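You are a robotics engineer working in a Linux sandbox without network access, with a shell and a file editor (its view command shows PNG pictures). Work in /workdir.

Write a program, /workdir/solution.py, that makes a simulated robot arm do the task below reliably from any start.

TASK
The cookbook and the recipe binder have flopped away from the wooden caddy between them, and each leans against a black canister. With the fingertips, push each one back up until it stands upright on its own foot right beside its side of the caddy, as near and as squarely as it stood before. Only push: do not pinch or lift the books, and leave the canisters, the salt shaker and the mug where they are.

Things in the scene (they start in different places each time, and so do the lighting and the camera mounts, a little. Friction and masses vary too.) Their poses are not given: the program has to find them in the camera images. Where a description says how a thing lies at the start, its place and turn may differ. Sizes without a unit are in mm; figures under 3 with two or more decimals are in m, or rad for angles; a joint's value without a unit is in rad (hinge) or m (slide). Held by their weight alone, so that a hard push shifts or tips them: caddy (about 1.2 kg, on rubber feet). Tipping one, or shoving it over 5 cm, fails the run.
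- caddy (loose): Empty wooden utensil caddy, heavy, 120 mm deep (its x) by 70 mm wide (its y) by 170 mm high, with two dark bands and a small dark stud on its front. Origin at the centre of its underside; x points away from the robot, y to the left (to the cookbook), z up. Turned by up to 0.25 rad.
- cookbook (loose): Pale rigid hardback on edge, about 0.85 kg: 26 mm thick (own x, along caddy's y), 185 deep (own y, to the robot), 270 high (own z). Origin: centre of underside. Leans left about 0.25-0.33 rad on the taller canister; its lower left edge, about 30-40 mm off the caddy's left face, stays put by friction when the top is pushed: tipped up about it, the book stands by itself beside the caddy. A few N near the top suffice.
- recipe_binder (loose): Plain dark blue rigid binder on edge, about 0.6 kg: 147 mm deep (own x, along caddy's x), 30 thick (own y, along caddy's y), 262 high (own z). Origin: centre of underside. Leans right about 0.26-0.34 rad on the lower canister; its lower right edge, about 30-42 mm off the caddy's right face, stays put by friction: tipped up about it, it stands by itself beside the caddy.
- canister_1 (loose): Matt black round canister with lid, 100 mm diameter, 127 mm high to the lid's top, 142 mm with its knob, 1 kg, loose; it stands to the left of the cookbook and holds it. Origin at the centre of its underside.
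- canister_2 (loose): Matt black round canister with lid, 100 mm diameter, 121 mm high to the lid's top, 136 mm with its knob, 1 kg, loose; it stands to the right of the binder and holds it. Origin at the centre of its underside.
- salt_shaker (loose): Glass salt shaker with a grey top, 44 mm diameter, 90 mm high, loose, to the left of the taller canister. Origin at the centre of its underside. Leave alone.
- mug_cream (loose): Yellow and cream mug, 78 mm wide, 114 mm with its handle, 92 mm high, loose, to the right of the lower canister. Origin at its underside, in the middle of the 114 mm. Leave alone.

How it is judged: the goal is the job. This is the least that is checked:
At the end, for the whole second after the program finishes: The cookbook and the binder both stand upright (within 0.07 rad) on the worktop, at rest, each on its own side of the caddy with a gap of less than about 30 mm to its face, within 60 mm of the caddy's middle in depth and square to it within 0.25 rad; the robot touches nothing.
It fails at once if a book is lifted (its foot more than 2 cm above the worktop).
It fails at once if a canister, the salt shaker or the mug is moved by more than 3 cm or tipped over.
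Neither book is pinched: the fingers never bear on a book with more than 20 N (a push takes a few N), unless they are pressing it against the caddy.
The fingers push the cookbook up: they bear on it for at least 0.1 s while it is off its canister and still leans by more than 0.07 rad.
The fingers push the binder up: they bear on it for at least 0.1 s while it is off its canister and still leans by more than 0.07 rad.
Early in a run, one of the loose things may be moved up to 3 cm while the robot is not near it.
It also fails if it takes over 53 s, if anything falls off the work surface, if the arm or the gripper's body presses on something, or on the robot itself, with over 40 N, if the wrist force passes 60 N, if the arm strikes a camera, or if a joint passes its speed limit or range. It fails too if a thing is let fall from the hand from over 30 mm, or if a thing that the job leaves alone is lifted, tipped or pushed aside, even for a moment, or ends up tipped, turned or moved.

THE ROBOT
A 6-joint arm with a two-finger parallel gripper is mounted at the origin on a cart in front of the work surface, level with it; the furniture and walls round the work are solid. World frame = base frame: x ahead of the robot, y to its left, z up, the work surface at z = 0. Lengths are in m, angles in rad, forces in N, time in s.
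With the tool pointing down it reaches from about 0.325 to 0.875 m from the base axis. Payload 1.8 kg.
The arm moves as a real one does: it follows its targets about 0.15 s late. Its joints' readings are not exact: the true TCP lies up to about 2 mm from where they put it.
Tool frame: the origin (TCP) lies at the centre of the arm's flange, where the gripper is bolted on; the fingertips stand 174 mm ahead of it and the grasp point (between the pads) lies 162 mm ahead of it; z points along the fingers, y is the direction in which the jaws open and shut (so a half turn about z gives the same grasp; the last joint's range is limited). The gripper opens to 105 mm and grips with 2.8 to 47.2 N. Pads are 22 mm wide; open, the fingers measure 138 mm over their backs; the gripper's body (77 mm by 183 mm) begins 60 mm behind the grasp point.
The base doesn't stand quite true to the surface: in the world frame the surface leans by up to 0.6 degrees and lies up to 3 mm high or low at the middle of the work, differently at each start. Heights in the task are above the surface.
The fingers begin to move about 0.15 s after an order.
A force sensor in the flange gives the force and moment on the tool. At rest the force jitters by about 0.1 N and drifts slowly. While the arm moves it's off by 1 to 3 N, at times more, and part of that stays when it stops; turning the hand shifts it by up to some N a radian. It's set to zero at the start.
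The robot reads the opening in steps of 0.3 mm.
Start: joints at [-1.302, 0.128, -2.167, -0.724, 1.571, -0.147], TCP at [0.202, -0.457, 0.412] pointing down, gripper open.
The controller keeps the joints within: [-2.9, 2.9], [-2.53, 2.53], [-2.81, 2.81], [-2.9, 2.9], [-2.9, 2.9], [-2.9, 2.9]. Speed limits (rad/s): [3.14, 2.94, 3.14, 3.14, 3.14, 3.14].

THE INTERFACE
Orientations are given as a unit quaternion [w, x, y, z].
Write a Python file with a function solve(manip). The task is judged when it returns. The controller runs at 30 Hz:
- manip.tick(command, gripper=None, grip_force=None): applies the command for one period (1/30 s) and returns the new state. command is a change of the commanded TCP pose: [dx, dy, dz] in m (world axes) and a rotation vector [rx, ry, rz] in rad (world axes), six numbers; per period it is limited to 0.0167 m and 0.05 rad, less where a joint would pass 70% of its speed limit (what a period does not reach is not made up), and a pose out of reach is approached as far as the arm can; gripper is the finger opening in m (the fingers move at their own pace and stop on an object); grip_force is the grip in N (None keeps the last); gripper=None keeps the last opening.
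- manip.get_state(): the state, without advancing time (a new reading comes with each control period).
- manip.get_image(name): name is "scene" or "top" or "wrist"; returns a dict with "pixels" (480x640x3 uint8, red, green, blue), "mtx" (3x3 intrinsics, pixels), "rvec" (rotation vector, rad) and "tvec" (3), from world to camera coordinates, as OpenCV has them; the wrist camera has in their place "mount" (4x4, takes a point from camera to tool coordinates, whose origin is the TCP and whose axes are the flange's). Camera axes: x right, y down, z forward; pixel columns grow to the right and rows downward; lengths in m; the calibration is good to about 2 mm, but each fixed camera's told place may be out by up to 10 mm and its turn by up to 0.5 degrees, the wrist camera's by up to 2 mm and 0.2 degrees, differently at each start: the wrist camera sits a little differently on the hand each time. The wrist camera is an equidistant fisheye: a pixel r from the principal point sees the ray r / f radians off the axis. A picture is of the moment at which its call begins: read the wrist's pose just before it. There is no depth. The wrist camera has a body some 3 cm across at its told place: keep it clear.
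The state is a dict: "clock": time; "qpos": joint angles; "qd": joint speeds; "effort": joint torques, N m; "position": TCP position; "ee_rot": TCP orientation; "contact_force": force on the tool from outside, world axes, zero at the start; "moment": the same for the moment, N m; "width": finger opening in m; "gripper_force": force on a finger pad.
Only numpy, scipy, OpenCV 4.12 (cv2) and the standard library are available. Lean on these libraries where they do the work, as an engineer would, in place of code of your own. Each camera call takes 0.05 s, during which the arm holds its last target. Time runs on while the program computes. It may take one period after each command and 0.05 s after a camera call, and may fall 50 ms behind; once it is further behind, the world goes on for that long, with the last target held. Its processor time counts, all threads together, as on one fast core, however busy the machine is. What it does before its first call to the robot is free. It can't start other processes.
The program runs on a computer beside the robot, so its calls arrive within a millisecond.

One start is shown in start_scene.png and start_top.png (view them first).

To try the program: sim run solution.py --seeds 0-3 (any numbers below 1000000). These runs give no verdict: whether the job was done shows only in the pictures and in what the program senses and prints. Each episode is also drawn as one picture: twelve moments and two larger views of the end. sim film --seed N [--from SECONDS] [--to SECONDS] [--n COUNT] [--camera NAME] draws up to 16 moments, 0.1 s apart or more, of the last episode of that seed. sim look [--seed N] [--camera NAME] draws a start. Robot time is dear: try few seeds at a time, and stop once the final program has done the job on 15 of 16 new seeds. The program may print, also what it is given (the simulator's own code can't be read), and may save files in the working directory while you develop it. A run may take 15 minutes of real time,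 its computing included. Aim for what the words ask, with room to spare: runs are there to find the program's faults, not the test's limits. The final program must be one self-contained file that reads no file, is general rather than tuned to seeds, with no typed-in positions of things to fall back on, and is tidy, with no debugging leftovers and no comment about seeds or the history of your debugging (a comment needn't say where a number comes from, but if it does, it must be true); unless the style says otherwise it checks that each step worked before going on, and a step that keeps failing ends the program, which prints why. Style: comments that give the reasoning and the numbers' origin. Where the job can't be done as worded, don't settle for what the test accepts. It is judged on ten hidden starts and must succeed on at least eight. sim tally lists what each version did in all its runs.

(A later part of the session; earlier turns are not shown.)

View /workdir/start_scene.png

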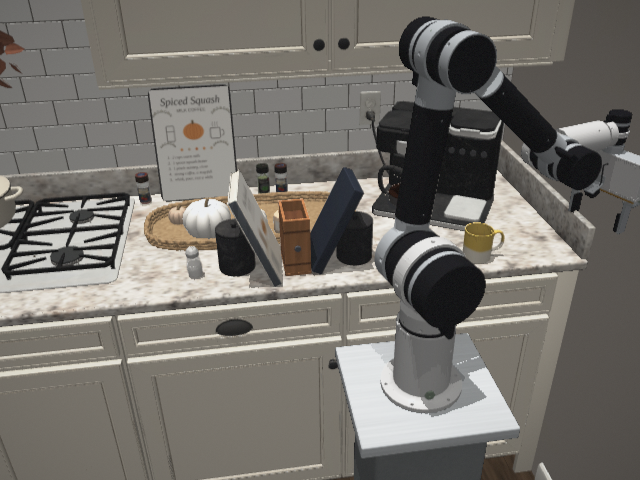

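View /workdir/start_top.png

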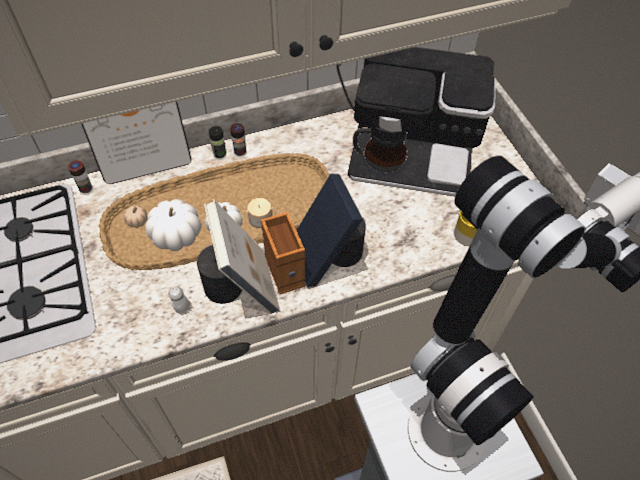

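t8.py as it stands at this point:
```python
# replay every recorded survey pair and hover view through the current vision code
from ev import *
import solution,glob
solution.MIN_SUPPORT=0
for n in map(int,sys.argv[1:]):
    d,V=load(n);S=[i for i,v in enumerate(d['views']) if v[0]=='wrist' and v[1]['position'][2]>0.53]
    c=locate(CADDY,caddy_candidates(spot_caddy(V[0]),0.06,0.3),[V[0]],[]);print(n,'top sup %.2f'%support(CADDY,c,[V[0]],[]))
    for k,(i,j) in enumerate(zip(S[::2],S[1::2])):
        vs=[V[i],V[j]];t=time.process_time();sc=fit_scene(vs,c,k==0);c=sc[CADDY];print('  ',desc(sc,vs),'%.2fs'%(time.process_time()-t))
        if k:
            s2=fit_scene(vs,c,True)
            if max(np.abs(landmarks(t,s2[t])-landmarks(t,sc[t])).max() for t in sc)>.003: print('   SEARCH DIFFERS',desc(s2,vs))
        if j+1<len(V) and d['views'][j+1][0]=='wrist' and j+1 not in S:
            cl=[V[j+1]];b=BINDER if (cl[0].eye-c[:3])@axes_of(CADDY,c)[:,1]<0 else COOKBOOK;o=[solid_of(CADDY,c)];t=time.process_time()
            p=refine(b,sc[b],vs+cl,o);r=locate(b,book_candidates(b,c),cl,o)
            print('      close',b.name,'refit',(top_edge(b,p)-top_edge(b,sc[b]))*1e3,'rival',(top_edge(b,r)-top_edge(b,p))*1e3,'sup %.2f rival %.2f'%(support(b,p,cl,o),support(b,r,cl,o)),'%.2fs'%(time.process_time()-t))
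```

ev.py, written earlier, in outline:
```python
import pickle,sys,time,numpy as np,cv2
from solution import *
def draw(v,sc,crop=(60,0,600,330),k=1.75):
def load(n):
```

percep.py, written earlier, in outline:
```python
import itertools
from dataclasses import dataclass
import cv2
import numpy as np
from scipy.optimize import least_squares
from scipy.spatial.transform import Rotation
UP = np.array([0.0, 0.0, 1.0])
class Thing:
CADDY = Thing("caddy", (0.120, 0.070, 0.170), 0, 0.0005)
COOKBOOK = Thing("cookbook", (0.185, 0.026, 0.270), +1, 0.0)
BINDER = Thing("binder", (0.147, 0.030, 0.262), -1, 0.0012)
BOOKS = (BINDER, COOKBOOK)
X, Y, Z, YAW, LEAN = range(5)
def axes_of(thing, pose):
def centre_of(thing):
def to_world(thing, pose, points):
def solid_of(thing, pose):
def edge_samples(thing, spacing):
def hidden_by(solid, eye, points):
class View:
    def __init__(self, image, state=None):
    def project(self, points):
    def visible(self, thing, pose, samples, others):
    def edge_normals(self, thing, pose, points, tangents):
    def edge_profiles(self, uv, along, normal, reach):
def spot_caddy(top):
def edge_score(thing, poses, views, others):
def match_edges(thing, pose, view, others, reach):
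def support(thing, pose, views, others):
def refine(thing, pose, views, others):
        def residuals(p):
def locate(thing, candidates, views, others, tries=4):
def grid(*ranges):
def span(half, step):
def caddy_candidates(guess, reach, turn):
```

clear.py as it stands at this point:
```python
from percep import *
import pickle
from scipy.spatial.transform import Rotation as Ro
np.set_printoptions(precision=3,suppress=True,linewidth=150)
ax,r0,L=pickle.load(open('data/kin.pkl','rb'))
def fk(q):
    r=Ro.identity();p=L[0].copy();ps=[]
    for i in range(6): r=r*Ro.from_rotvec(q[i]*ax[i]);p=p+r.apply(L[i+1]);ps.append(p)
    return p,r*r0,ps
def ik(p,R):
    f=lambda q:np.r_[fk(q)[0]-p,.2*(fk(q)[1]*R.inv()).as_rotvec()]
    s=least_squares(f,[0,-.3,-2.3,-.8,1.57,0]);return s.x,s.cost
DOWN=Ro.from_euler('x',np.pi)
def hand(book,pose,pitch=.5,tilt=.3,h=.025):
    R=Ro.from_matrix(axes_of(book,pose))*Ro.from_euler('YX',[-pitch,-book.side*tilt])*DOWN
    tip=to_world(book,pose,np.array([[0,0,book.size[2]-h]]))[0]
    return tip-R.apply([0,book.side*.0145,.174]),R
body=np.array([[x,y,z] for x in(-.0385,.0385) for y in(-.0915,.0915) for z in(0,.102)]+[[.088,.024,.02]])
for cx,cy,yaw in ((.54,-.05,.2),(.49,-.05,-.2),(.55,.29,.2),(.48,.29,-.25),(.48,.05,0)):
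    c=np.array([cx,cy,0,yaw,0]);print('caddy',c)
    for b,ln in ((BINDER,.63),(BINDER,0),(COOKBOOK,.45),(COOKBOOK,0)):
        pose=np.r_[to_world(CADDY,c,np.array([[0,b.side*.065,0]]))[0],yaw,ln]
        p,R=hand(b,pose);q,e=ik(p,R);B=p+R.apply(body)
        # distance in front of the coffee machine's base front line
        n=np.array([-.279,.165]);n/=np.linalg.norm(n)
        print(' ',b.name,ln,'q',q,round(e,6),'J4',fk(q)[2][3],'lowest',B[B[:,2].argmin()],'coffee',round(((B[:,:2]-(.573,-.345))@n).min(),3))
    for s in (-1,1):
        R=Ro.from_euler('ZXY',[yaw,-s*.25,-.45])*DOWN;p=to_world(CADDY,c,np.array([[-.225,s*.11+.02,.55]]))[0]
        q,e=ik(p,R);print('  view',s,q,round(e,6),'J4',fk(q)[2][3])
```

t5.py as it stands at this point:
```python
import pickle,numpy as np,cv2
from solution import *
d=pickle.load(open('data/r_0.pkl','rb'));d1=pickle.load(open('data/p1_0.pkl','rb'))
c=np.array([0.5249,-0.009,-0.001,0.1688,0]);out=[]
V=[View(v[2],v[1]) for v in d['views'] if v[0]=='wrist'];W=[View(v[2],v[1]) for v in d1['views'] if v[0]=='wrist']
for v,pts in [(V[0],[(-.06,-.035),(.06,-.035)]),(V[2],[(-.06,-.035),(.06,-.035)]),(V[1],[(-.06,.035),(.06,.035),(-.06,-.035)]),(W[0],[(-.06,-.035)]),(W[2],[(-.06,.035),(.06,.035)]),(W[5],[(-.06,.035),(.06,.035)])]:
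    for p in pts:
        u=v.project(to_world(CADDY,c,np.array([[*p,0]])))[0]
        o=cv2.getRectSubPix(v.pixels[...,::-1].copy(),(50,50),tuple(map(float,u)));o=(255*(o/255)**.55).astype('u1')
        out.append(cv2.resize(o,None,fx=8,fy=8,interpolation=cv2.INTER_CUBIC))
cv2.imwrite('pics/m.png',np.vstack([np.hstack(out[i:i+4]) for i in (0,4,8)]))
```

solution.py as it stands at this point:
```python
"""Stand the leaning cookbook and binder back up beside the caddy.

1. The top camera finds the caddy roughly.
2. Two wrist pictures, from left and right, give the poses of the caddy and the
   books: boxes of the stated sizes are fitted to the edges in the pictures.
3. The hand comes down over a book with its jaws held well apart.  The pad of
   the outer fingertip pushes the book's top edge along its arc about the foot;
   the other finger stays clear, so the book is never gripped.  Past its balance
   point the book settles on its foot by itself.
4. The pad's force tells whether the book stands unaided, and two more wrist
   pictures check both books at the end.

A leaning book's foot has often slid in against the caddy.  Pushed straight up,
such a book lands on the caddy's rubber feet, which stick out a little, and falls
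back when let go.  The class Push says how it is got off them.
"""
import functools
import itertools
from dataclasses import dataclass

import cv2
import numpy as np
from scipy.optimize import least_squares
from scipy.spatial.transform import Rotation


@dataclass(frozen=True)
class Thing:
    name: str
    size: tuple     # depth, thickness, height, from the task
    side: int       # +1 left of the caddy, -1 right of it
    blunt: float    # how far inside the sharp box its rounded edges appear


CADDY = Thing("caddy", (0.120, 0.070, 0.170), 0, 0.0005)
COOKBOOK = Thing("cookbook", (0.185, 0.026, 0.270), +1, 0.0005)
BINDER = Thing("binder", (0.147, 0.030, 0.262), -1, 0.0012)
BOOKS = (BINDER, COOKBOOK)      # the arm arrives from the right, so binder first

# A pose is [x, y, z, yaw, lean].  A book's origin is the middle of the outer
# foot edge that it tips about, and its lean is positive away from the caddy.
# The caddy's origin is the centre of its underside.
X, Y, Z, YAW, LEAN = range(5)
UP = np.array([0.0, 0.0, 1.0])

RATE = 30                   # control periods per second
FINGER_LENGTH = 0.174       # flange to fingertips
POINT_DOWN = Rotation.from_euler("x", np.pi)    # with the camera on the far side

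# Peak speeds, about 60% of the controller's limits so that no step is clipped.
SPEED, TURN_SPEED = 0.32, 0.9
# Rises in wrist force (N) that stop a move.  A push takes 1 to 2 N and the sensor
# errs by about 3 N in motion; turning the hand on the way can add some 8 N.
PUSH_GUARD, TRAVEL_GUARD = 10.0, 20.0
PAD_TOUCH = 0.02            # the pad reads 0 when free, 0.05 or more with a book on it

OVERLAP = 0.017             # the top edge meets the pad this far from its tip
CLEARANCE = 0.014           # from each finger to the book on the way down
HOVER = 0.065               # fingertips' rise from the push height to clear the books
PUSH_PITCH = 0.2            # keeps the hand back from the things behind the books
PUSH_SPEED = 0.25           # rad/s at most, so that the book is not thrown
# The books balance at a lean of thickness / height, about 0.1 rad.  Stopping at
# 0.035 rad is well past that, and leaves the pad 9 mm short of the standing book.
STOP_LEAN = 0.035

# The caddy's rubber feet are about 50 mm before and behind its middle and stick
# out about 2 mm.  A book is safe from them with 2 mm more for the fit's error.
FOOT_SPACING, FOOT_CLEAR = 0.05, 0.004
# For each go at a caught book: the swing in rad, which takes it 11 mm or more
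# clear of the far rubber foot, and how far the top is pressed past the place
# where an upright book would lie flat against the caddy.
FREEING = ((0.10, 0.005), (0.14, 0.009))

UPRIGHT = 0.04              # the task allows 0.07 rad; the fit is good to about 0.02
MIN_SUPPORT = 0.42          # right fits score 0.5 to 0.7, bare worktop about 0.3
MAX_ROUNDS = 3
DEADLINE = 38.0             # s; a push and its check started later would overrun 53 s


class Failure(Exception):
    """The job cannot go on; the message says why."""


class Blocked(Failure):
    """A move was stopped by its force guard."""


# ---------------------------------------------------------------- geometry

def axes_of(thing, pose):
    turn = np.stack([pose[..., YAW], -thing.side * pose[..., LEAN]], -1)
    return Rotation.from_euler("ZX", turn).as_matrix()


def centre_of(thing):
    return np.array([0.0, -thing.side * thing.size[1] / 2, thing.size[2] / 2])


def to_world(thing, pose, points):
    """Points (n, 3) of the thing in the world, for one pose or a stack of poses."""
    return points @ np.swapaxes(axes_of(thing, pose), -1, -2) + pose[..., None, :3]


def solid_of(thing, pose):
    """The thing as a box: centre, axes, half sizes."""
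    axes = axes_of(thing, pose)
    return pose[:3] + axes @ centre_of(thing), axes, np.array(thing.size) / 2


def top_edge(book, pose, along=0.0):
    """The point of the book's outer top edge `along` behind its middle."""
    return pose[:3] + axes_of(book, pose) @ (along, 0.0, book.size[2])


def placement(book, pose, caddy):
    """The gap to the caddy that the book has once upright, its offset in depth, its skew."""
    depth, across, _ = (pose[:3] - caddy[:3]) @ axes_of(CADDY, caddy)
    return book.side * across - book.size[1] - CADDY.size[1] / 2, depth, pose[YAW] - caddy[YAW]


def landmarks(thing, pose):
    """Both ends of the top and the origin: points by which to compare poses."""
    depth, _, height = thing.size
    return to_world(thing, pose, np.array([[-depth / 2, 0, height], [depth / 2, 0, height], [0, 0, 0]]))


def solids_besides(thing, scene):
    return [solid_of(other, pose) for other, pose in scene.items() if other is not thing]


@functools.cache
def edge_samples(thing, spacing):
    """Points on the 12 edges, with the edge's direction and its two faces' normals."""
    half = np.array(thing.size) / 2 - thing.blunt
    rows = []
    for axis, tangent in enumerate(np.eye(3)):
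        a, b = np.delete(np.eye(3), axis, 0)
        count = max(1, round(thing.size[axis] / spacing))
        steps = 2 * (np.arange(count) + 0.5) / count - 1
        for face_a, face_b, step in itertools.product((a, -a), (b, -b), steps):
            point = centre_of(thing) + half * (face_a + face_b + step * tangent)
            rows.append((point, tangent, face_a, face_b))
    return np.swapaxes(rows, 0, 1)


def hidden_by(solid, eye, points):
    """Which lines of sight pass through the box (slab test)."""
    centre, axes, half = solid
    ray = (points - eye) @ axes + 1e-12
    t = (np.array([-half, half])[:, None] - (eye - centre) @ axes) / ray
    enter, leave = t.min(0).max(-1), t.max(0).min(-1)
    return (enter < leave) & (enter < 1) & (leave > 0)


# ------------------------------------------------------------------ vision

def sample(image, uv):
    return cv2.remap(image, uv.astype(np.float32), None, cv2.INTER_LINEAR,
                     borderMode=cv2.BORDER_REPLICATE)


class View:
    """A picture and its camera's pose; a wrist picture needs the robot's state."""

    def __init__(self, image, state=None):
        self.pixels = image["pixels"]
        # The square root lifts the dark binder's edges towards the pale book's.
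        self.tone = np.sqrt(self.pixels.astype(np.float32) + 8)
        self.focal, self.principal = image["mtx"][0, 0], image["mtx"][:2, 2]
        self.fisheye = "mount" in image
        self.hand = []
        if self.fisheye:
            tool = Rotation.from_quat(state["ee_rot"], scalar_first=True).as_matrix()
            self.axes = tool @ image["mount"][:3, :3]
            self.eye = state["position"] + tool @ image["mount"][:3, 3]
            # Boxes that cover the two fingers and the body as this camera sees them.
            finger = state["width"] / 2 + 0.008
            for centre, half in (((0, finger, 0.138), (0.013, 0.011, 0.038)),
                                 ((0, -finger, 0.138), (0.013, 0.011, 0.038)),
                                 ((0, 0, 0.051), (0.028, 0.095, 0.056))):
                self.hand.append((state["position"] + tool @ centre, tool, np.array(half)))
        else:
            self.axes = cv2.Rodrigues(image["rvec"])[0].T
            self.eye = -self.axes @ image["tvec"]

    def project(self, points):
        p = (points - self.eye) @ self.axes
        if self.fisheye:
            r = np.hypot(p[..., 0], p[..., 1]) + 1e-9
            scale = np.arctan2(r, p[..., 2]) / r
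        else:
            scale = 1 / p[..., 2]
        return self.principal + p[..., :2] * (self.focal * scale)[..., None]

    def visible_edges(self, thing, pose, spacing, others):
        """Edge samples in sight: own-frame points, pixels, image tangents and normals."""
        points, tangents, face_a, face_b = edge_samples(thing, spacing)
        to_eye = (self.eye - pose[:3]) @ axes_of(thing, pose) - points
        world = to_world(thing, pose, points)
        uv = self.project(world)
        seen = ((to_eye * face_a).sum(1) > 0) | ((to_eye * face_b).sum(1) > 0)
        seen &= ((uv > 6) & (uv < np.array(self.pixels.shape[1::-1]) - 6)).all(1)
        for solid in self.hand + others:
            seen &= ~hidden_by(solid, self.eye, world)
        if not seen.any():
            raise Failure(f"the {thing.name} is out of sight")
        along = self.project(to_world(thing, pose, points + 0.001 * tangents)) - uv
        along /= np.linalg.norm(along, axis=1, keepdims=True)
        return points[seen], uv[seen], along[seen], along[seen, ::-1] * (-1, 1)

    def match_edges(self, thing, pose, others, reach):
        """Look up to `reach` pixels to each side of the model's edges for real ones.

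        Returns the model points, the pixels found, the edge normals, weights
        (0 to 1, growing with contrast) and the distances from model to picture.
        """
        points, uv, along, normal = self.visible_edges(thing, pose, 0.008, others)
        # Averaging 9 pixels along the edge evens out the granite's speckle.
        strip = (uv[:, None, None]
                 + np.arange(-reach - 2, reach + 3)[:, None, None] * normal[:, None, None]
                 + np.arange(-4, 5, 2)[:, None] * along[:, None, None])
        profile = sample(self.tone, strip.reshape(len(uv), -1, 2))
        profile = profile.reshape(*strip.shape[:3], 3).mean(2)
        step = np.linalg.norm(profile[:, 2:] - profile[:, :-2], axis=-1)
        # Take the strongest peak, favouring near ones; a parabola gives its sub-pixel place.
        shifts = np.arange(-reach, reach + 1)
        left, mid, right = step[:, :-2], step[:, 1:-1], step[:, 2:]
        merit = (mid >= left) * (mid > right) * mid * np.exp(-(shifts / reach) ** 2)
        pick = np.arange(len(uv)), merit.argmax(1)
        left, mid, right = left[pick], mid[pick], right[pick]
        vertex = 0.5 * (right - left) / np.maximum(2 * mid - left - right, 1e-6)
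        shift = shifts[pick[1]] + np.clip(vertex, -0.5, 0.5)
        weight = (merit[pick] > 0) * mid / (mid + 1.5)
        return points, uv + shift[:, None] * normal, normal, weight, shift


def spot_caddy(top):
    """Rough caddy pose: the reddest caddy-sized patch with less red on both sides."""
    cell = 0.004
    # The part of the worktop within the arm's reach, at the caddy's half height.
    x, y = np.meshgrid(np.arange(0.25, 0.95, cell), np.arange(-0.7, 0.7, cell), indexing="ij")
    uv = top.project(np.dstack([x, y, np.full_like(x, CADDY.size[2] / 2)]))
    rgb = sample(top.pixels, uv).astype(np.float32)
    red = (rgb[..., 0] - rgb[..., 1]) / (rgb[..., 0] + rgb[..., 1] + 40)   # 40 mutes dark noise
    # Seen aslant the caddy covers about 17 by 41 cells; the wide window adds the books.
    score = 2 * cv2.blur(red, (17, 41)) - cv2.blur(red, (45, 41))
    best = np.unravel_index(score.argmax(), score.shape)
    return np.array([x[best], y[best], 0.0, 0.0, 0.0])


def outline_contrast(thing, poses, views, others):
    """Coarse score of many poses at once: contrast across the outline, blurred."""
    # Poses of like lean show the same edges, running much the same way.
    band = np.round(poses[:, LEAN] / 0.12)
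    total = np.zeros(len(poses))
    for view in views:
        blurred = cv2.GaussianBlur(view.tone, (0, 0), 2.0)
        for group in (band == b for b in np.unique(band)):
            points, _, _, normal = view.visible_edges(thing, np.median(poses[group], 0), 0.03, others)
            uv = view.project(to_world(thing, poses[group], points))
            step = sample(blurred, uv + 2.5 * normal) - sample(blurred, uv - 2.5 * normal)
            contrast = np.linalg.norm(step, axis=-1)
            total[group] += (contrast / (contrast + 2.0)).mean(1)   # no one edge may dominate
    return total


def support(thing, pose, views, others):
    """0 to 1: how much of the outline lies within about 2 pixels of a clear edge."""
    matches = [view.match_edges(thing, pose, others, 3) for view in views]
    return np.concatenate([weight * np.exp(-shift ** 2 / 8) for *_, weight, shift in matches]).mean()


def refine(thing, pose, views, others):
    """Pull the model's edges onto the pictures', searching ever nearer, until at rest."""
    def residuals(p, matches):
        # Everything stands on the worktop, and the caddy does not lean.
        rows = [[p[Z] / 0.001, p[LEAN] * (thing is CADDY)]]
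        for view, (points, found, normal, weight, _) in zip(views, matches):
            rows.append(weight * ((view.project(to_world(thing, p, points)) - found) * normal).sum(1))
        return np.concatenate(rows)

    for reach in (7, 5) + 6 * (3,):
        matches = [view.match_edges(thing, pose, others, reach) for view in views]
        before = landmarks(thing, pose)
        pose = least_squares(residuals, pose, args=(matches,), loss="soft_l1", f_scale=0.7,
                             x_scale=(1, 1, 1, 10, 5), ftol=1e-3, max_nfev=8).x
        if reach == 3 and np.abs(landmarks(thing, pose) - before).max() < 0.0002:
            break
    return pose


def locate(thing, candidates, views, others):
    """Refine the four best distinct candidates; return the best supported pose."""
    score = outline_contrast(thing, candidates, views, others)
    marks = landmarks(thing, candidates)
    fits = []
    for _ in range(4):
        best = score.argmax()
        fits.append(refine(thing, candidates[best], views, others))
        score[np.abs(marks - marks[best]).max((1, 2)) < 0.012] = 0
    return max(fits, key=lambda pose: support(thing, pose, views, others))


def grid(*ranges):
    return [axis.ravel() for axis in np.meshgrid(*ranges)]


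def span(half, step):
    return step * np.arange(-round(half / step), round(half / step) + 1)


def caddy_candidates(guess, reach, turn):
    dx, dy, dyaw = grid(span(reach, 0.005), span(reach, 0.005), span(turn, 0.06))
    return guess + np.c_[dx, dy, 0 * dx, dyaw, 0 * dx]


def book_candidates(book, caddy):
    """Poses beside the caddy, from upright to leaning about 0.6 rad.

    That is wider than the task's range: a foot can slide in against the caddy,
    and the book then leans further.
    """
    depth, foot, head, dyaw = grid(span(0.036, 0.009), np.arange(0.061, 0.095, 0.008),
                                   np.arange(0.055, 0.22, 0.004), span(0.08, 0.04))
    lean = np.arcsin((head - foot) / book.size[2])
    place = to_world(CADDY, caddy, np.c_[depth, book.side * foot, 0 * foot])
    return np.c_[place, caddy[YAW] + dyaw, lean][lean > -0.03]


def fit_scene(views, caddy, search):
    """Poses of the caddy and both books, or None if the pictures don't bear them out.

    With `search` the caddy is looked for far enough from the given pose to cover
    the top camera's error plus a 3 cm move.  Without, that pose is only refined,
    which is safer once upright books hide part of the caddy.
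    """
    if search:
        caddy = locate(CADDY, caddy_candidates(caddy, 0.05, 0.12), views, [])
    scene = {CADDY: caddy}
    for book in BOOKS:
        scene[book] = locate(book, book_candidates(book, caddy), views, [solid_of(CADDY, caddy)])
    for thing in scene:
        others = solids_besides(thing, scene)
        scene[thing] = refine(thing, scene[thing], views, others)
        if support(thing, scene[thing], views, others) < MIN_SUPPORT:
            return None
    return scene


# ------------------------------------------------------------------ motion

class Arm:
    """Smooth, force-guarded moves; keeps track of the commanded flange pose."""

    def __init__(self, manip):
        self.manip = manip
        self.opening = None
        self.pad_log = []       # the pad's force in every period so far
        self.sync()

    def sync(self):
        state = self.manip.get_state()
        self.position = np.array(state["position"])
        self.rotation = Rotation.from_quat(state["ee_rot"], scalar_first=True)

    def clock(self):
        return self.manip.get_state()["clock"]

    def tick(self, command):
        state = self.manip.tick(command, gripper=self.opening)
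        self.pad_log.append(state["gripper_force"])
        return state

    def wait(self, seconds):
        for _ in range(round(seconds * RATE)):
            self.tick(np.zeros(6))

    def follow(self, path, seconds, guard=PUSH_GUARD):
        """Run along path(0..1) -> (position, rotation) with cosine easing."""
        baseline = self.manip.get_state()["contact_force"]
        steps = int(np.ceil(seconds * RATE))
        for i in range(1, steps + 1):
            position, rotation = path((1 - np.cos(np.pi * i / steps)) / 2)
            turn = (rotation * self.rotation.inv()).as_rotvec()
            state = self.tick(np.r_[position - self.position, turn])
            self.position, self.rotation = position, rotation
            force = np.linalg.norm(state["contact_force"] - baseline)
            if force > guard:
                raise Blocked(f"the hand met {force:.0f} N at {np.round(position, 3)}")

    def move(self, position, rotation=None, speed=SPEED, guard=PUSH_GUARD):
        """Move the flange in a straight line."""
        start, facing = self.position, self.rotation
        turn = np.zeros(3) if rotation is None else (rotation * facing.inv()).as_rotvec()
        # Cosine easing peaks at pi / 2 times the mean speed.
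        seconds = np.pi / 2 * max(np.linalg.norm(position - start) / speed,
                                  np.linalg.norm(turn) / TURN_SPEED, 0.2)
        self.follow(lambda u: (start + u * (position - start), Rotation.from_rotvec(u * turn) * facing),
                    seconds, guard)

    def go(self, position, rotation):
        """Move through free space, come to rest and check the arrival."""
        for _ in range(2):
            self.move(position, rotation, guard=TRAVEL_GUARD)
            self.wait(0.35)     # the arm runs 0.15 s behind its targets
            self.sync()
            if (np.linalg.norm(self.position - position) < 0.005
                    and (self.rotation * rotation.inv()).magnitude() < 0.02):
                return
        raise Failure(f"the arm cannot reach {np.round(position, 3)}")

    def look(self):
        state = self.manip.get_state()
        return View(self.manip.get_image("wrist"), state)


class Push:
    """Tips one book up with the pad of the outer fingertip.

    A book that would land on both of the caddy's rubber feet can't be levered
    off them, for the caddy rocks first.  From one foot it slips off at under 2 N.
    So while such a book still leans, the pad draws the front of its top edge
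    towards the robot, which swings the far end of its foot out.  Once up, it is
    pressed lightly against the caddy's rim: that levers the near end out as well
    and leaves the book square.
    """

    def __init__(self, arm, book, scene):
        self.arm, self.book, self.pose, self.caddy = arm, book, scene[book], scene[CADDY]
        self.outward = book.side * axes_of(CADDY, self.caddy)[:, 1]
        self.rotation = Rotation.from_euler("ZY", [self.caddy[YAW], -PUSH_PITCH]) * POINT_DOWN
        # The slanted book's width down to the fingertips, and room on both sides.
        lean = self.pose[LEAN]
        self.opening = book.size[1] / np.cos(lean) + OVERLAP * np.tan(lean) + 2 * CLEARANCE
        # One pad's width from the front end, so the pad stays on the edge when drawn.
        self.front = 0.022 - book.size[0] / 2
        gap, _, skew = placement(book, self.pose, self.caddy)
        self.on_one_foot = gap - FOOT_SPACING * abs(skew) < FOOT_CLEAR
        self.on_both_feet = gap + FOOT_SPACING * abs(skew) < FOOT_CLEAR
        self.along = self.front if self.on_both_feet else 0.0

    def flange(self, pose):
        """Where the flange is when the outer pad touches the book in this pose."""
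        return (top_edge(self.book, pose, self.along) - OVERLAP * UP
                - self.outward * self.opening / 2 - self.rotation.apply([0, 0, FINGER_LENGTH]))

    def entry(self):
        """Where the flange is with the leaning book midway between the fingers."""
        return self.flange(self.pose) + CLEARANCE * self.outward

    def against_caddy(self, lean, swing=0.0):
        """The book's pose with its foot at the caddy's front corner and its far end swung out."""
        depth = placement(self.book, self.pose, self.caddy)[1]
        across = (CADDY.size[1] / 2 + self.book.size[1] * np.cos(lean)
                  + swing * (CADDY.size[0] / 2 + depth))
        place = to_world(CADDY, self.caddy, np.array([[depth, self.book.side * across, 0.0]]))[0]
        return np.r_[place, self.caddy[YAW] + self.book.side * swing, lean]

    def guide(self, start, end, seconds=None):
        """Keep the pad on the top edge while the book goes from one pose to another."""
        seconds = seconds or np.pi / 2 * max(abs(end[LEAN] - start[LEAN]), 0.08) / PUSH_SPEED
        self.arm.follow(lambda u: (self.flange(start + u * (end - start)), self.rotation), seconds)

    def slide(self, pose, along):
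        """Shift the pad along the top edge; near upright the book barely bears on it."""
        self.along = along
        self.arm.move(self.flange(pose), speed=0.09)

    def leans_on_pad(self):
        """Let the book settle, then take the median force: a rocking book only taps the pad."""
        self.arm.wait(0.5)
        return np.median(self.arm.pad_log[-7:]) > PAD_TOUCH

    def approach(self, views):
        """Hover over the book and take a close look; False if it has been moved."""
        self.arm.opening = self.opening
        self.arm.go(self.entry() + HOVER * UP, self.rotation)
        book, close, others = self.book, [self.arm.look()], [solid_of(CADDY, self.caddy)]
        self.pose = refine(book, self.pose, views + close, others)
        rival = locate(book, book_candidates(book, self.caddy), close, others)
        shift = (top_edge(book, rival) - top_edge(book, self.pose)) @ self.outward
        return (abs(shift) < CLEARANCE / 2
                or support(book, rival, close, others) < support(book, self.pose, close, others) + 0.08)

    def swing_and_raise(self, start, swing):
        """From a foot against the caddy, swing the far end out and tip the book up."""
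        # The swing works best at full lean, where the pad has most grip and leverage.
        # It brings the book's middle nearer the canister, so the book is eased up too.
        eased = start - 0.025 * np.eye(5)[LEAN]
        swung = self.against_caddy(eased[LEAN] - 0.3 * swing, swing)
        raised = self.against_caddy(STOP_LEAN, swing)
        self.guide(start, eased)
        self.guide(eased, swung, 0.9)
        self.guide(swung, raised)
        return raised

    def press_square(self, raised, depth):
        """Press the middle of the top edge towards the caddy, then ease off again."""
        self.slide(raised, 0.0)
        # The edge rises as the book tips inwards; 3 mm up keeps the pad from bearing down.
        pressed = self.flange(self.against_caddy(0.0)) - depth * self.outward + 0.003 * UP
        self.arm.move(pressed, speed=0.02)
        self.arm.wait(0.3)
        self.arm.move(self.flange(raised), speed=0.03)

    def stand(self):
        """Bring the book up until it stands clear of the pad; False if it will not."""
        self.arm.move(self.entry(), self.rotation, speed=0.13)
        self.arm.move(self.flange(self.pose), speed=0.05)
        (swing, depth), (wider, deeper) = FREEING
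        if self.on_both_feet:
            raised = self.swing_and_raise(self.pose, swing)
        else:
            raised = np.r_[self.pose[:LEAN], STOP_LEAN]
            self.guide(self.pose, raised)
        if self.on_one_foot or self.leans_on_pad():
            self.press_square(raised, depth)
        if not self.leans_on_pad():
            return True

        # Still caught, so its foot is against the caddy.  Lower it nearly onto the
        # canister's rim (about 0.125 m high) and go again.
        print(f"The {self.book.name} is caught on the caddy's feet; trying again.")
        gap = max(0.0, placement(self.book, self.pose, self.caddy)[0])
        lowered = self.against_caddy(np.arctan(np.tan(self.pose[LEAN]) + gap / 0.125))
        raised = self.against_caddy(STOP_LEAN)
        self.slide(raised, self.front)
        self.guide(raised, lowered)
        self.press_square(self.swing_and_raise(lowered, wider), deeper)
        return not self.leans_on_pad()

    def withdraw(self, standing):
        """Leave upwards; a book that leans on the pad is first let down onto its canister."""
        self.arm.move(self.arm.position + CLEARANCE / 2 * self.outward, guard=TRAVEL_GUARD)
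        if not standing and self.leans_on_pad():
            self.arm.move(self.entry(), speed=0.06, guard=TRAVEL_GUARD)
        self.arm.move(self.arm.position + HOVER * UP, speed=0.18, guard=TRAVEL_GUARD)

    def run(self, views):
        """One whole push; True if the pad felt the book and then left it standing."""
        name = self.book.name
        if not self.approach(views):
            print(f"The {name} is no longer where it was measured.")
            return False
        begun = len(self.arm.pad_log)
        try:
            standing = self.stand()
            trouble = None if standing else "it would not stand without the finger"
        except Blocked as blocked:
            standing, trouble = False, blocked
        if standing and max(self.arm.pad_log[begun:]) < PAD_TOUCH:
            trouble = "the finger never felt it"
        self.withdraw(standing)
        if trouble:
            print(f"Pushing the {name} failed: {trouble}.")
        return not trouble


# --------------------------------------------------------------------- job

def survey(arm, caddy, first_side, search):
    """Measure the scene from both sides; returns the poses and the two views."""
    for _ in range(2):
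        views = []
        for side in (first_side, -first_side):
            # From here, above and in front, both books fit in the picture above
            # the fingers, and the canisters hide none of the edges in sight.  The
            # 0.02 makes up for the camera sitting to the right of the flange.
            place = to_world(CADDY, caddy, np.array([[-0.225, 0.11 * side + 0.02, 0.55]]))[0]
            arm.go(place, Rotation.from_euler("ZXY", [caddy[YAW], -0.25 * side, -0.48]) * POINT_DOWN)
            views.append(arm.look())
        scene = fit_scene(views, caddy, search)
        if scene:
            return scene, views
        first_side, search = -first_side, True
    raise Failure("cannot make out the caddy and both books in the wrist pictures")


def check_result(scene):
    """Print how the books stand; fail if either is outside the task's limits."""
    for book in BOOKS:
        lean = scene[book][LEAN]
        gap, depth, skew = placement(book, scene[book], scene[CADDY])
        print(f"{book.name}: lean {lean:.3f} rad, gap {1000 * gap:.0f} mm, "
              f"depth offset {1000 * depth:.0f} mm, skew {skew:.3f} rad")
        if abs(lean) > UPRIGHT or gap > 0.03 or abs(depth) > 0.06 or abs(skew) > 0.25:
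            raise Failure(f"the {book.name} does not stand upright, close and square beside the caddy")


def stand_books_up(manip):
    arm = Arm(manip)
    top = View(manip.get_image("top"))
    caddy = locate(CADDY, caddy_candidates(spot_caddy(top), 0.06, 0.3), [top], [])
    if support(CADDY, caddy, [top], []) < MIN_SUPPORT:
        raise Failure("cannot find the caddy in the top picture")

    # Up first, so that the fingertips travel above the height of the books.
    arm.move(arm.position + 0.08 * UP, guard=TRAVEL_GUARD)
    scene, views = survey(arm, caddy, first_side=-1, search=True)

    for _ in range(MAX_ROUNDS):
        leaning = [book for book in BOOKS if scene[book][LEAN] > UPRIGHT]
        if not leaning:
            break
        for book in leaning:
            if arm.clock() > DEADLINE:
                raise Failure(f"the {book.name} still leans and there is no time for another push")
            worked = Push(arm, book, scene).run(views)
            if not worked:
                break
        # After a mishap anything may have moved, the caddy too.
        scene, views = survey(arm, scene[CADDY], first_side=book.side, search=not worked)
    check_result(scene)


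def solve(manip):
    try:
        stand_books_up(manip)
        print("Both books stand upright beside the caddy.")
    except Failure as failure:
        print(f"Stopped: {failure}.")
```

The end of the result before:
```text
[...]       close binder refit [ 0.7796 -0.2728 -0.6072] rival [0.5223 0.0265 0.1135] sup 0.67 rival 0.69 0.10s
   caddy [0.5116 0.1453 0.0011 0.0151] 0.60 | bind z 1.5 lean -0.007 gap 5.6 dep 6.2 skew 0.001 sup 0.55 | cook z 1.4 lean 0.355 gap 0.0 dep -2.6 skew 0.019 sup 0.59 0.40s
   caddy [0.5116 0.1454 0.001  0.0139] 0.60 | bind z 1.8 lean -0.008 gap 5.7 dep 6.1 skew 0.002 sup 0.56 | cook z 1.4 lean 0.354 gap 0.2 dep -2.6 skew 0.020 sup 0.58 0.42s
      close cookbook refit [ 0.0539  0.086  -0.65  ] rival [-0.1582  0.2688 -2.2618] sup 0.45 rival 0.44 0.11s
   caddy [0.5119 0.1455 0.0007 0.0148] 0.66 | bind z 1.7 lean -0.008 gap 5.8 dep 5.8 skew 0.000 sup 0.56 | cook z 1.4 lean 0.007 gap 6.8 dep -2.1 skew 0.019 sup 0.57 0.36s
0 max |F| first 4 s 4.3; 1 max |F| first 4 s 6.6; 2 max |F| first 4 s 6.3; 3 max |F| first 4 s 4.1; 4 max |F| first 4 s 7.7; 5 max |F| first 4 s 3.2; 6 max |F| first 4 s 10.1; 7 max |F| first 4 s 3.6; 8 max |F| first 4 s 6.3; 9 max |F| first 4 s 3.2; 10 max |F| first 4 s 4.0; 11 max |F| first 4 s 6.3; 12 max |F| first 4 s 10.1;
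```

```bash
cd /workdir; python3 - <<'E'
s=open('solution.py').read()
s=s.replace('''    def residuals(p, matches):
        # Everything stands on the worktop, and the caddy does not lean.
        rows = [[p[Z] / 0.001, p[LEAN] * (thing is CADDY)]]
''','''    floor = pose[Z]

    def residuals(p, matches):
        # The caddy does not lean and sets the worktop's height; the books keep that height.
        rows = [[p[Z] / 0.001, p[LEAN]] if thing is CADDY else [(p[Z] - floor) / 0.00003]]
''')
s=s.replace('''        shift = (top_edge(book, rival) - top_edge(book, self.pose)) @ self.outward
        return (abs(shift) < CLEARANCE / 2
''','''        shift = np.linalg.norm(top_edge(book, rival) - top_edge(book, self.pose))
        return (shift < CLEARANCE / 2
''')
s=s.replace("10.0, 20.0","10.0, 25.0").replace("can add some 8 N","can add 10 N")
open('solution.py','w').write(s)
E
python3 t8.py 0 1 9 10 11 12 | cut -c1-190
cat > t9.py <<'E'
from ev import *
# would the close look notice a book that is not where the survey put it?
for n in (0,1,9,10,11,12):
    d,V=load(n);S=[i for i,v in enumerate(d['views']) if v[0]=='wrist' and v[1]['position'][2]>0.53]
    c=d['scenes'][0]['caddy']
    for k,(i,j) in enumerate(zip(S[::2],S[1::2])):
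        if j+1<len(V) and d['views'][j+1][0]=='wrist' and j+1 not in S:
            vs=[V[i],V[j]];sc=fit_scene(vs,c,False);cl=[V[j+1]];b=BINDER if (cl[0].eye-c[:3])@axes_of(CADDY,c)[:,1]<0 else COOKBOOK;o=[solid_of(CADDY,c)]
            r=locate(b,book_candidates(b,sc[CADDY]),cl,o);out=[]
            for dp in ([0,0,0,0,0],[0,0,0,0,.06],[0,0,0,0,-.06],[0,0,0,0,-.15],[.02,0,0,0,0],[-.02,0,0,0,0],[0,.015,0,0,0]):
                p=sc[b]+dp;out.append('%.0fmm %+.2f'%(np.linalg.norm(top_edge(b,r)-top_edge(b,p))*1e3,support(b,r,cl,o)-support(b,p,cl,o)))
            print(n,b.name,' | '.join(out))
E
python3 t9.py
cat > mock.py <<'E'
exec(open('clear.py').read().split('DOWN=')[0].replace('from percep import *','from solution import *'))
import solution
def dcoffee(P):
    n=np.array([.84,-.54,0]);t=np.array([.54,.84,0]);o=np.array([.59,-.385,0])
    q=np.c_[(P-o)@n,(P-o)@t,P[:,2]];return np.linalg.norm(q-np.clip(q,0,[.3,.35,.31]),axis=1)
body=np.array([[x,y,z] for x in (-.0385,.0385) for y in np.linspace(-.0915,.0915,9) for z in (0.01,.102)]+[[.088,.024,.035]])
class M:
    def __init__(s): s.q=np.array([-1.302,0.128,-2.167,-0.724,1.571,-0.147]);s.p,s.R,_=fk(s.q);s.t=0;s.Q=[];s.cof=1;s.cab=0;s.n=0
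    def get_state(s): return dict(position=s.p,ee_rot=s.R.as_quat(scalar_first=True),clock=s.t,contact_force=np.zeros(3),gripper_force=0.)
    def tick(s,c,gripper=None):
        s.p=s.p+c[:3];s.R=Ro.from_rotvec(c[3:])*s.R;s.t+=1/30;s.n+=1
        if s.n%4==0:
            def f(q): p,R,_=fk(q);return np.r_[p-s.p,.2*(R*s.R.inv()).as_rotvec()]
            s.q=least_squares(f,s.q,max_nfev=4).x;s.Q.append(s.q);B=s.p+s.R.apply(body);s.cof=min(s.cof,dcoffee(B).min());s.cab=max(s.cab,B[:,0].max())
        return s.get_state()
solution.Arm.look=lambda s:None
def ap(s,v): s.arm.opening=s.opening;s.arm.go(s.entry()+HOVER*UP,s.rotation);s.arm.pad_log+=[0];return True
solution.Push.approach=ap
for cx,cy,yaw,gap in ((.54,-.05,.25,-.0025),(.54,-.05,.25,.01),(.49,-.05,-.25,-.0025),(.55,.30,.25,-.0025),(.485,.30,-.25,-.0025),(.485,.1,-.25,-.0025),(.485,-.05,.25,-.0025)):
    c=np.array([cx,cy,0,yaw,0]);sc={CADDY:c}
    for b,ln in ((BINDER,.45 if gap<0 else .34),(COOKBOOK,.37)): sc[b]=np.r_[to_world(CADDY,c,np.array([[-.01,b.side*(.035+b.size[1]+gap),0]]))[0],yaw,ln]
    solution.fit_scene=lambda *a:sc
    m=M();arm=Arm(m);arm.move(arm.position+.08*UP);survey(arm,c,-1,True)
    for b in BOOKS: p=Push(arm,b,sc);p.approach(0);p.stand();p.withdraw(True)
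    survey(arm,c,1,False);Q=np.array(m.Q)
    print(c[[0,1,3]],'t %.1f'%m.t,'min',Q.min(0),'max',Q.max(0),'qd %.2f'%(np.abs(np.diff(Q,axis=0)).max()*7.5),'coffee %.3f xmax %.3f'%(m.cof,m.cab))
E
python3 mock.py
```

```text
0 top sup 0.70
   caddy [ 0.5249 -0.009  -0.0011  0.1692] 0.65 | bind z -0.9 lean 0.413 gap -3.6 dep -0.8 skew -0.009 sup 0.64 | cook z -0.9 lean 0.325 gap 8.4 dep -9.8 skew -0.005 sup 0.67 0.49s
      close binder refit [ 0.6272 -0.1963 -0.0975] rival [ 0.9945 -0.4567 -0.3704] sup 0.67 rival 0.70 0.10s
   caddy [ 0.5248 -0.0089 -0.0011  0.1702] 0.65 | bind z -1.1 lean 0.470 gap -4.2 dep -1.0 skew -0.008 sup 0.65 | cook z -1.1 lean 0.325 gap 8.4 dep -9.5 skew -0.006 sup 0.68 0.37s
      close binder refit [ 0.9031 -0.4767 -0.398 ] rival [ 0.9334 -0.3825 -0.098 ] sup 0.66 rival 0.70 0.10s
   caddy [ 0.5248 -0.0087 -0.0011  0.1695] 0.65 | bind z -1.1 lean 0.543 gap -5.5 dep -1.4 skew -0.003 sup 0.65 | cook z -1.1 lean 0.325 gap 8.2 dep -9.5 skew -0.005 sup 0.69 0.39s
      close binder refit [ 0.9285 -0.1961 -0.2183] rival [ 0.7458 -0.2063 -0.1968] sup 0.63 rival 0.67 0.09s
   caddy [ 0.5248 -0.0086 -0.0012  0.172 ] 0.65 | bind z -1.1 lean 0.612 gap -6.7 dep -2.5 skew -0.001 sup 0.66 | cook z -1.2 lean 0.325 gap 8.0 dep -9.3 skew -0.007 sup 0.69 0.39s
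1 top sup 0.66
   caddy [0.5275 0.2662 0.0002 0.2232] 0.58 | bind z 0.2 lean 0.401 gap -1.0 dep 1.8 skew -0.024 sup 0.50 | cook z 0.2 lean 0.346 gap 7.8 dep -4.3 skew -0.015 sup 0.59 0.49s
      close binder refit [ 0.2083 -0.185  -0.2659] rival [-20.2985  23.9279   9.8624] sup 0.61 rival 0.66 0.09s
   caddy [0.5276 0.2662 0.0001 0.2174] 0.59 | bind z 0.2 lean -0.002 gap 2.3 dep 3.0 skew 0.007 sup 0.50 | cook z 0.2 lean 0.345 gap 7.8 dep -4.7 skew -0.009 sup 0.59 0.38s
   SEARCH DIFFERS caddy [0.5276 0.2662 0.0001 0.2174] 0.59 | bind z 0.3 lean -0.002 gap 2.3 dep 3.0 skew 0.007 sup 0.50 | cook z 0.3 lean 0.373 gap 1.1 dep -5.6 skew -0.018 sup 0.54
      close cookbook refit [ 0.2524  0.3171 -0.161 ] rival [10.1431 24.9967  0.1734] sup 0.46 rival 0.42 0.09s
   caddy [0.5277 0.2664 0.0002 0.2214] 0.59 | bind z 0.1 lean -0.002 gap 2.5 dep 2.7 skew 0.003 sup 0.49 | cook z 0.1 lean 0.000 gap 7.8 dep -4.6 skew 0.003 sup 0.59 0.36s
   caddy [0.5276 0.2664 0.0001 0.2225] 0.58 | bind z 0.2 lean -0.002 gap 2.6 dep 2.7 skew 0.003 sup 0.50 | cook z 0.2 lean -0.000 gap 7.9 dep -4.5 skew 0.002 sup 0.59 0.36s
9 top sup 0.68
   caddy [ 0.5145  0.0689 -0.0002  0.0122] 0.64 | bind z -0.2 lean 0.415 gap -0.4 dep -0.7 skew -0.070 sup 0.63 | cook z -0.2 lean 0.323 gap 7.7 dep 4.0 skew 0.014 sup 0.61 0.47s
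      close binder refit [ 0.6279 -0.3137 -0.1737] rival [ 0.7219 -0.4453 -0.232 ] sup 0.67 rival 0.70 0.09s
   caddy [ 0.5146  0.0689 -0.0002  0.0072] 0.64 | bind z -0.2 lean 0.005 gap 4.0 dep 2.5 skew -0.000 sup 0.59 | cook z -0.2 lean 0.326 gap 7.3 dep 3.6 skew 0.019 sup 0.61 0.40s
      close cookbook refit [0.2786 0.0119 0.3749] rival [-39.4228 -91.7174  13.7992] sup 0.51 rival 0.45 0.08s
   caddy [ 0.5146  0.0687 -0.0001  0.0064] 0.68 | bind z -0.2 lean 0.004 gap 4.1 dep 2.5 skew 0.001 sup 0.59 | cook z -0.2 lean 0.021 gap 8.2 dep 4.2 skew 0.022 sup 0.53 0.40s
10 top sup 0.62
   caddy [0.5052 0.1748 0.0016 0.0435] 0.65 | bind z 1.7 lean 0.431 gap -2.9 dep -5.7 skew -0.021 sup 0.64 | cook z 1.7 lean 0.376 gap 2.6 dep 8.2 skew 0.070 sup 0.65 0.46s
      close binder refit [ 0.6589  0.2194 -0.1963] rival [ 0.783   0.3922 -0.2024] sup 0.61 rival 0.70 0.08s
   caddy [0.5053 0.175  0.002  0.0349] 0.68 | bind z 1.6 lean 0.005 gap 4.6 dep -3.8 skew 0.005 sup 0.61 | cook z 1.6 lean 0.376 gap 2.6 dep 7.5 skew 0.077 sup 0.66 0.35s
      close cookbook refit [ 0.2218  0.1557 -0.5936] rival [ 0.744  0.722 -0.608] sup 0.51 rival 0.52 0.08s
   caddy [0.5051 0.1746 0.0023 0.0387] 0.71 | bind z 2.0 lean 0.004 gap 4.3 dep -4.0 skew 0.002 sup 0.60 | cook z 2.0 lean -0.005 gap 5.4 dep 7.8 skew 0.045 sup 0.66 0.34s
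11 top sup 0.66
   caddy [0.5114 0.1577 0.0015 0.1288] 0.64 | bind z 1.5 lean 0.435 gap -2.8 dep 5.5 skew 0.007 sup 0.62 | cook z 1.5 lean 0.317 gap 8.7 dep 5.1 skew 0.004 sup 0.66 0.47s
      close binder refit [ 0.7887  0.1175 -0.1216] rival [ 0.6166  0.3138 -0.0053] sup 0.67 rival 0.70 0.10s
   caddy [0.5114 0.1577 0.0018 0.1218] 0.67 | bind z 1.5 lean -0.001 gap 2.2 dep 7.2 skew 0.005 sup 0.59 | cook z 1.5 lean 0.317 gap 8.7 dep 4.8 skew 0.012 sup 0.66 0.37s
      close cookbook refit [ 0.4775  0.1358 -0.0015] rival [-0.8609  0.7453 -3.384 ] sup 0.49 rival 0.49 0.09s
   caddy [0.5115 0.1573 0.0012 0.1288] 0.71 | bind z 1.8 lean -0.001 gap 1.9 dep 6.6 skew -0.003 sup 0.60 | cook z 1.8 lean -0.006 gap 11.2 dep 6.6 skew -0.002 sup 0.55 0.39s
12 top sup 0.65
   caddy [0.5116 0.1453 0.0014 0.0135] 0.60 | bind z 1.3 lean 0.429 gap -2.1 dep 4.9 skew 0.004 sup 0.62 | cook z 1.3 lean 0.355 gap 0.0 dep -2.6 skew 0.019 sup 0.59 0.44s
      close binder refit [ 0.7    -0.3061 -0.1899] rival [ 0.5622  0.0248 -0.0265] sup 0.67 rival 0.69 0.10s
   caddy [0.5116 0.1453 0.0011 0.0151] 0.60 | bind z 1.4 lean -0.007 gap 5.6 dep 6.3 skew 0.001 sup 0.55 | cook z 1.4 lean 0.355 gap 0.1 dep -2.6 skew 0.019 sup 0.59 0.38s
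   caddy [0.5116 0.1454 0.001  0.0139] 0.60 | bind z 1.1 lean -0.007 gap 5.7 dep 6.3 skew 0.003 sup 0.56 | cook z 1.1 lean 0.353 gap 0.4 dep -2.6 skew 0.020 sup 0.58 0.40s
      close cookbook refit [-0.0364  0.0732 -0.7023] rival [ 0.0854  0.1083 -0.93  ] sup 0.45 rival 0.43 0.12s
   caddy [0.5119 0.1455 0.0007 0.0148] 0.66 | bind z 1.0 lean -0.007 gap 5.7 dep 5.9 skew 0.001 sup 0.55 | cook z 1.0 lean 0.007 gap 6.8 dep -2.1 skew 0.019 sup 0.57 0.38s
0 binder 2mm +0.07 | 15mm +0.36 | 17mm +0.40 | 40mm +0.57 | 18mm +0.49 | 22mm +0.56 | 16mm +0.53
0 binder 2mm +0.11 | 14mm +0.39 | 17mm +0.40 | 41mm +0.54 | 18mm +0.49 | 22mm +0.56 | 16mm +0.57
0 binder 2mm +0.12 | 15mm +0.40 | 17mm +0.35 | 40mm +0.36 | 18mm +0.47 | 22mm +0.53 | 16mm +0.54
1 binder 33mm +0.06 | 47mm +0.33 | 20mm +0.33 | 18mm +0.55 | 48mm +0.50 | 26mm +0.52 | 24mm +0.46
1 cookbook 27mm -0.02 | 18mm +0.25 | 41mm +0.19 | 64mm +0.19 | 27mm +0.29 | 40mm +0.29 | 15mm +0.34
9 binder 2mm +0.09 | 15mm +0.38 | 17mm +0.35 | 40mm +0.54 | 19mm +0.42 | 21mm +0.43 | 16mm +0.54
9 cookbook 101mm -0.04 | 115mm +0.27 | 86mm +0.17 | 66mm +0.22 | 110mm +0.17 | 95mm +0.19 | 115mm +0.35
10 binder 2mm +0.20 | 16mm +0.44 | 15mm +0.34 | 39mm +0.52 | 19mm +0.46 | 21mm +0.42 | 14mm +0.54
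10 cookbook 2mm +0.01 | 15mm +0.27 | 17mm +0.18 | 42mm +0.19 | 19mm +0.26 | 21mm +0.30 | 14mm +0.42
11 binder 2mm +0.10 | 16mm +0.42 | 16mm +0.41 | 39mm +0.49 | 19mm +0.51 | 21mm +0.52 | 15mm +0.54
11 cookbook 4mm +0.02 | 15mm +0.29 | 18mm +0.21 | 42mm +0.21 | 21mm +0.28 | 20mm +0.33 | 15mm +0.39
12 binder 1mm +0.08 | 15mm +0.42 | 16mm +0.39 | 40mm +0.56 | 19mm +0.41 | 21mm +0.39 | 15mm +0.54
12 cookbook 1mm +0.02 | 16mm +0.28 | 17mm +0.23 | 41mm +0.19 | 20mm +0.16 | 20mm +0.17 | 15mm +0.35
[ 0.54 -0.05  0.25] t 31.0 min [-1.302 -0.563 -2.543 -1.15   1.566 -0.921] max [-0.05   0.306 -2.008 -0.311  2.103 -0.147] qd 1.08 coffee 0.068 xmax 0.605
[ 0.54 -0.05  0.25] t 21.3 min [-1.302 -0.563 -2.543 -1.131  1.566 -0.921] max [ 0.023  0.353 -1.942 -0.311  2.103 -0.147] qd 1.08 coffee 0.042 xmax 0.629
[ 0.49 -0.05 -0.25] t 30.4 min [-1.302 -0.772 -2.584 -1.229  1.148 -0.394] max [ 0.239  0.093 -2.008 -0.405  1.967  0.354] qd 1.37 coffee 0.208 xmax 0.543
[0.55 0.3  0.25] t 31.6 min [-1.302 -0.612 -2.439 -1.159  1.136 -0.29 ] max [ 0.774  0.386 -1.826 -0.339  1.862  0.408] qd 1.08 coffee 0.249 xmax 0.615
[ 0.485  0.3   -0.25 ] t 32.1 min [-1.302 -0.921 -2.564 -1.2    1.035 -0.191] max [ 0.924  0.429 -1.681 -0.21   1.751  1.12 ] qd 1.41 coffee 0.294 xmax 0.538
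[ 0.485  0.1   -0.25 ] t 31.1 min [-1.302 -0.871 -2.677 -1.259  1.052 -0.258] max [ 0.628  0.18  -2.008 -0.325  1.834  0.778] qd 1.08 coffee 0.292 xmax 0.538
[ 0.485 -0.05   0.25 ] t 31.0 min [-1.302 -0.82  -2.666 -1.12   1.571 -1.05 ] max [-0.058  0.203 -2.008 -0.127  2.107 -0.147] qd 1.08 coffee 0.114 xmax 0.550
```

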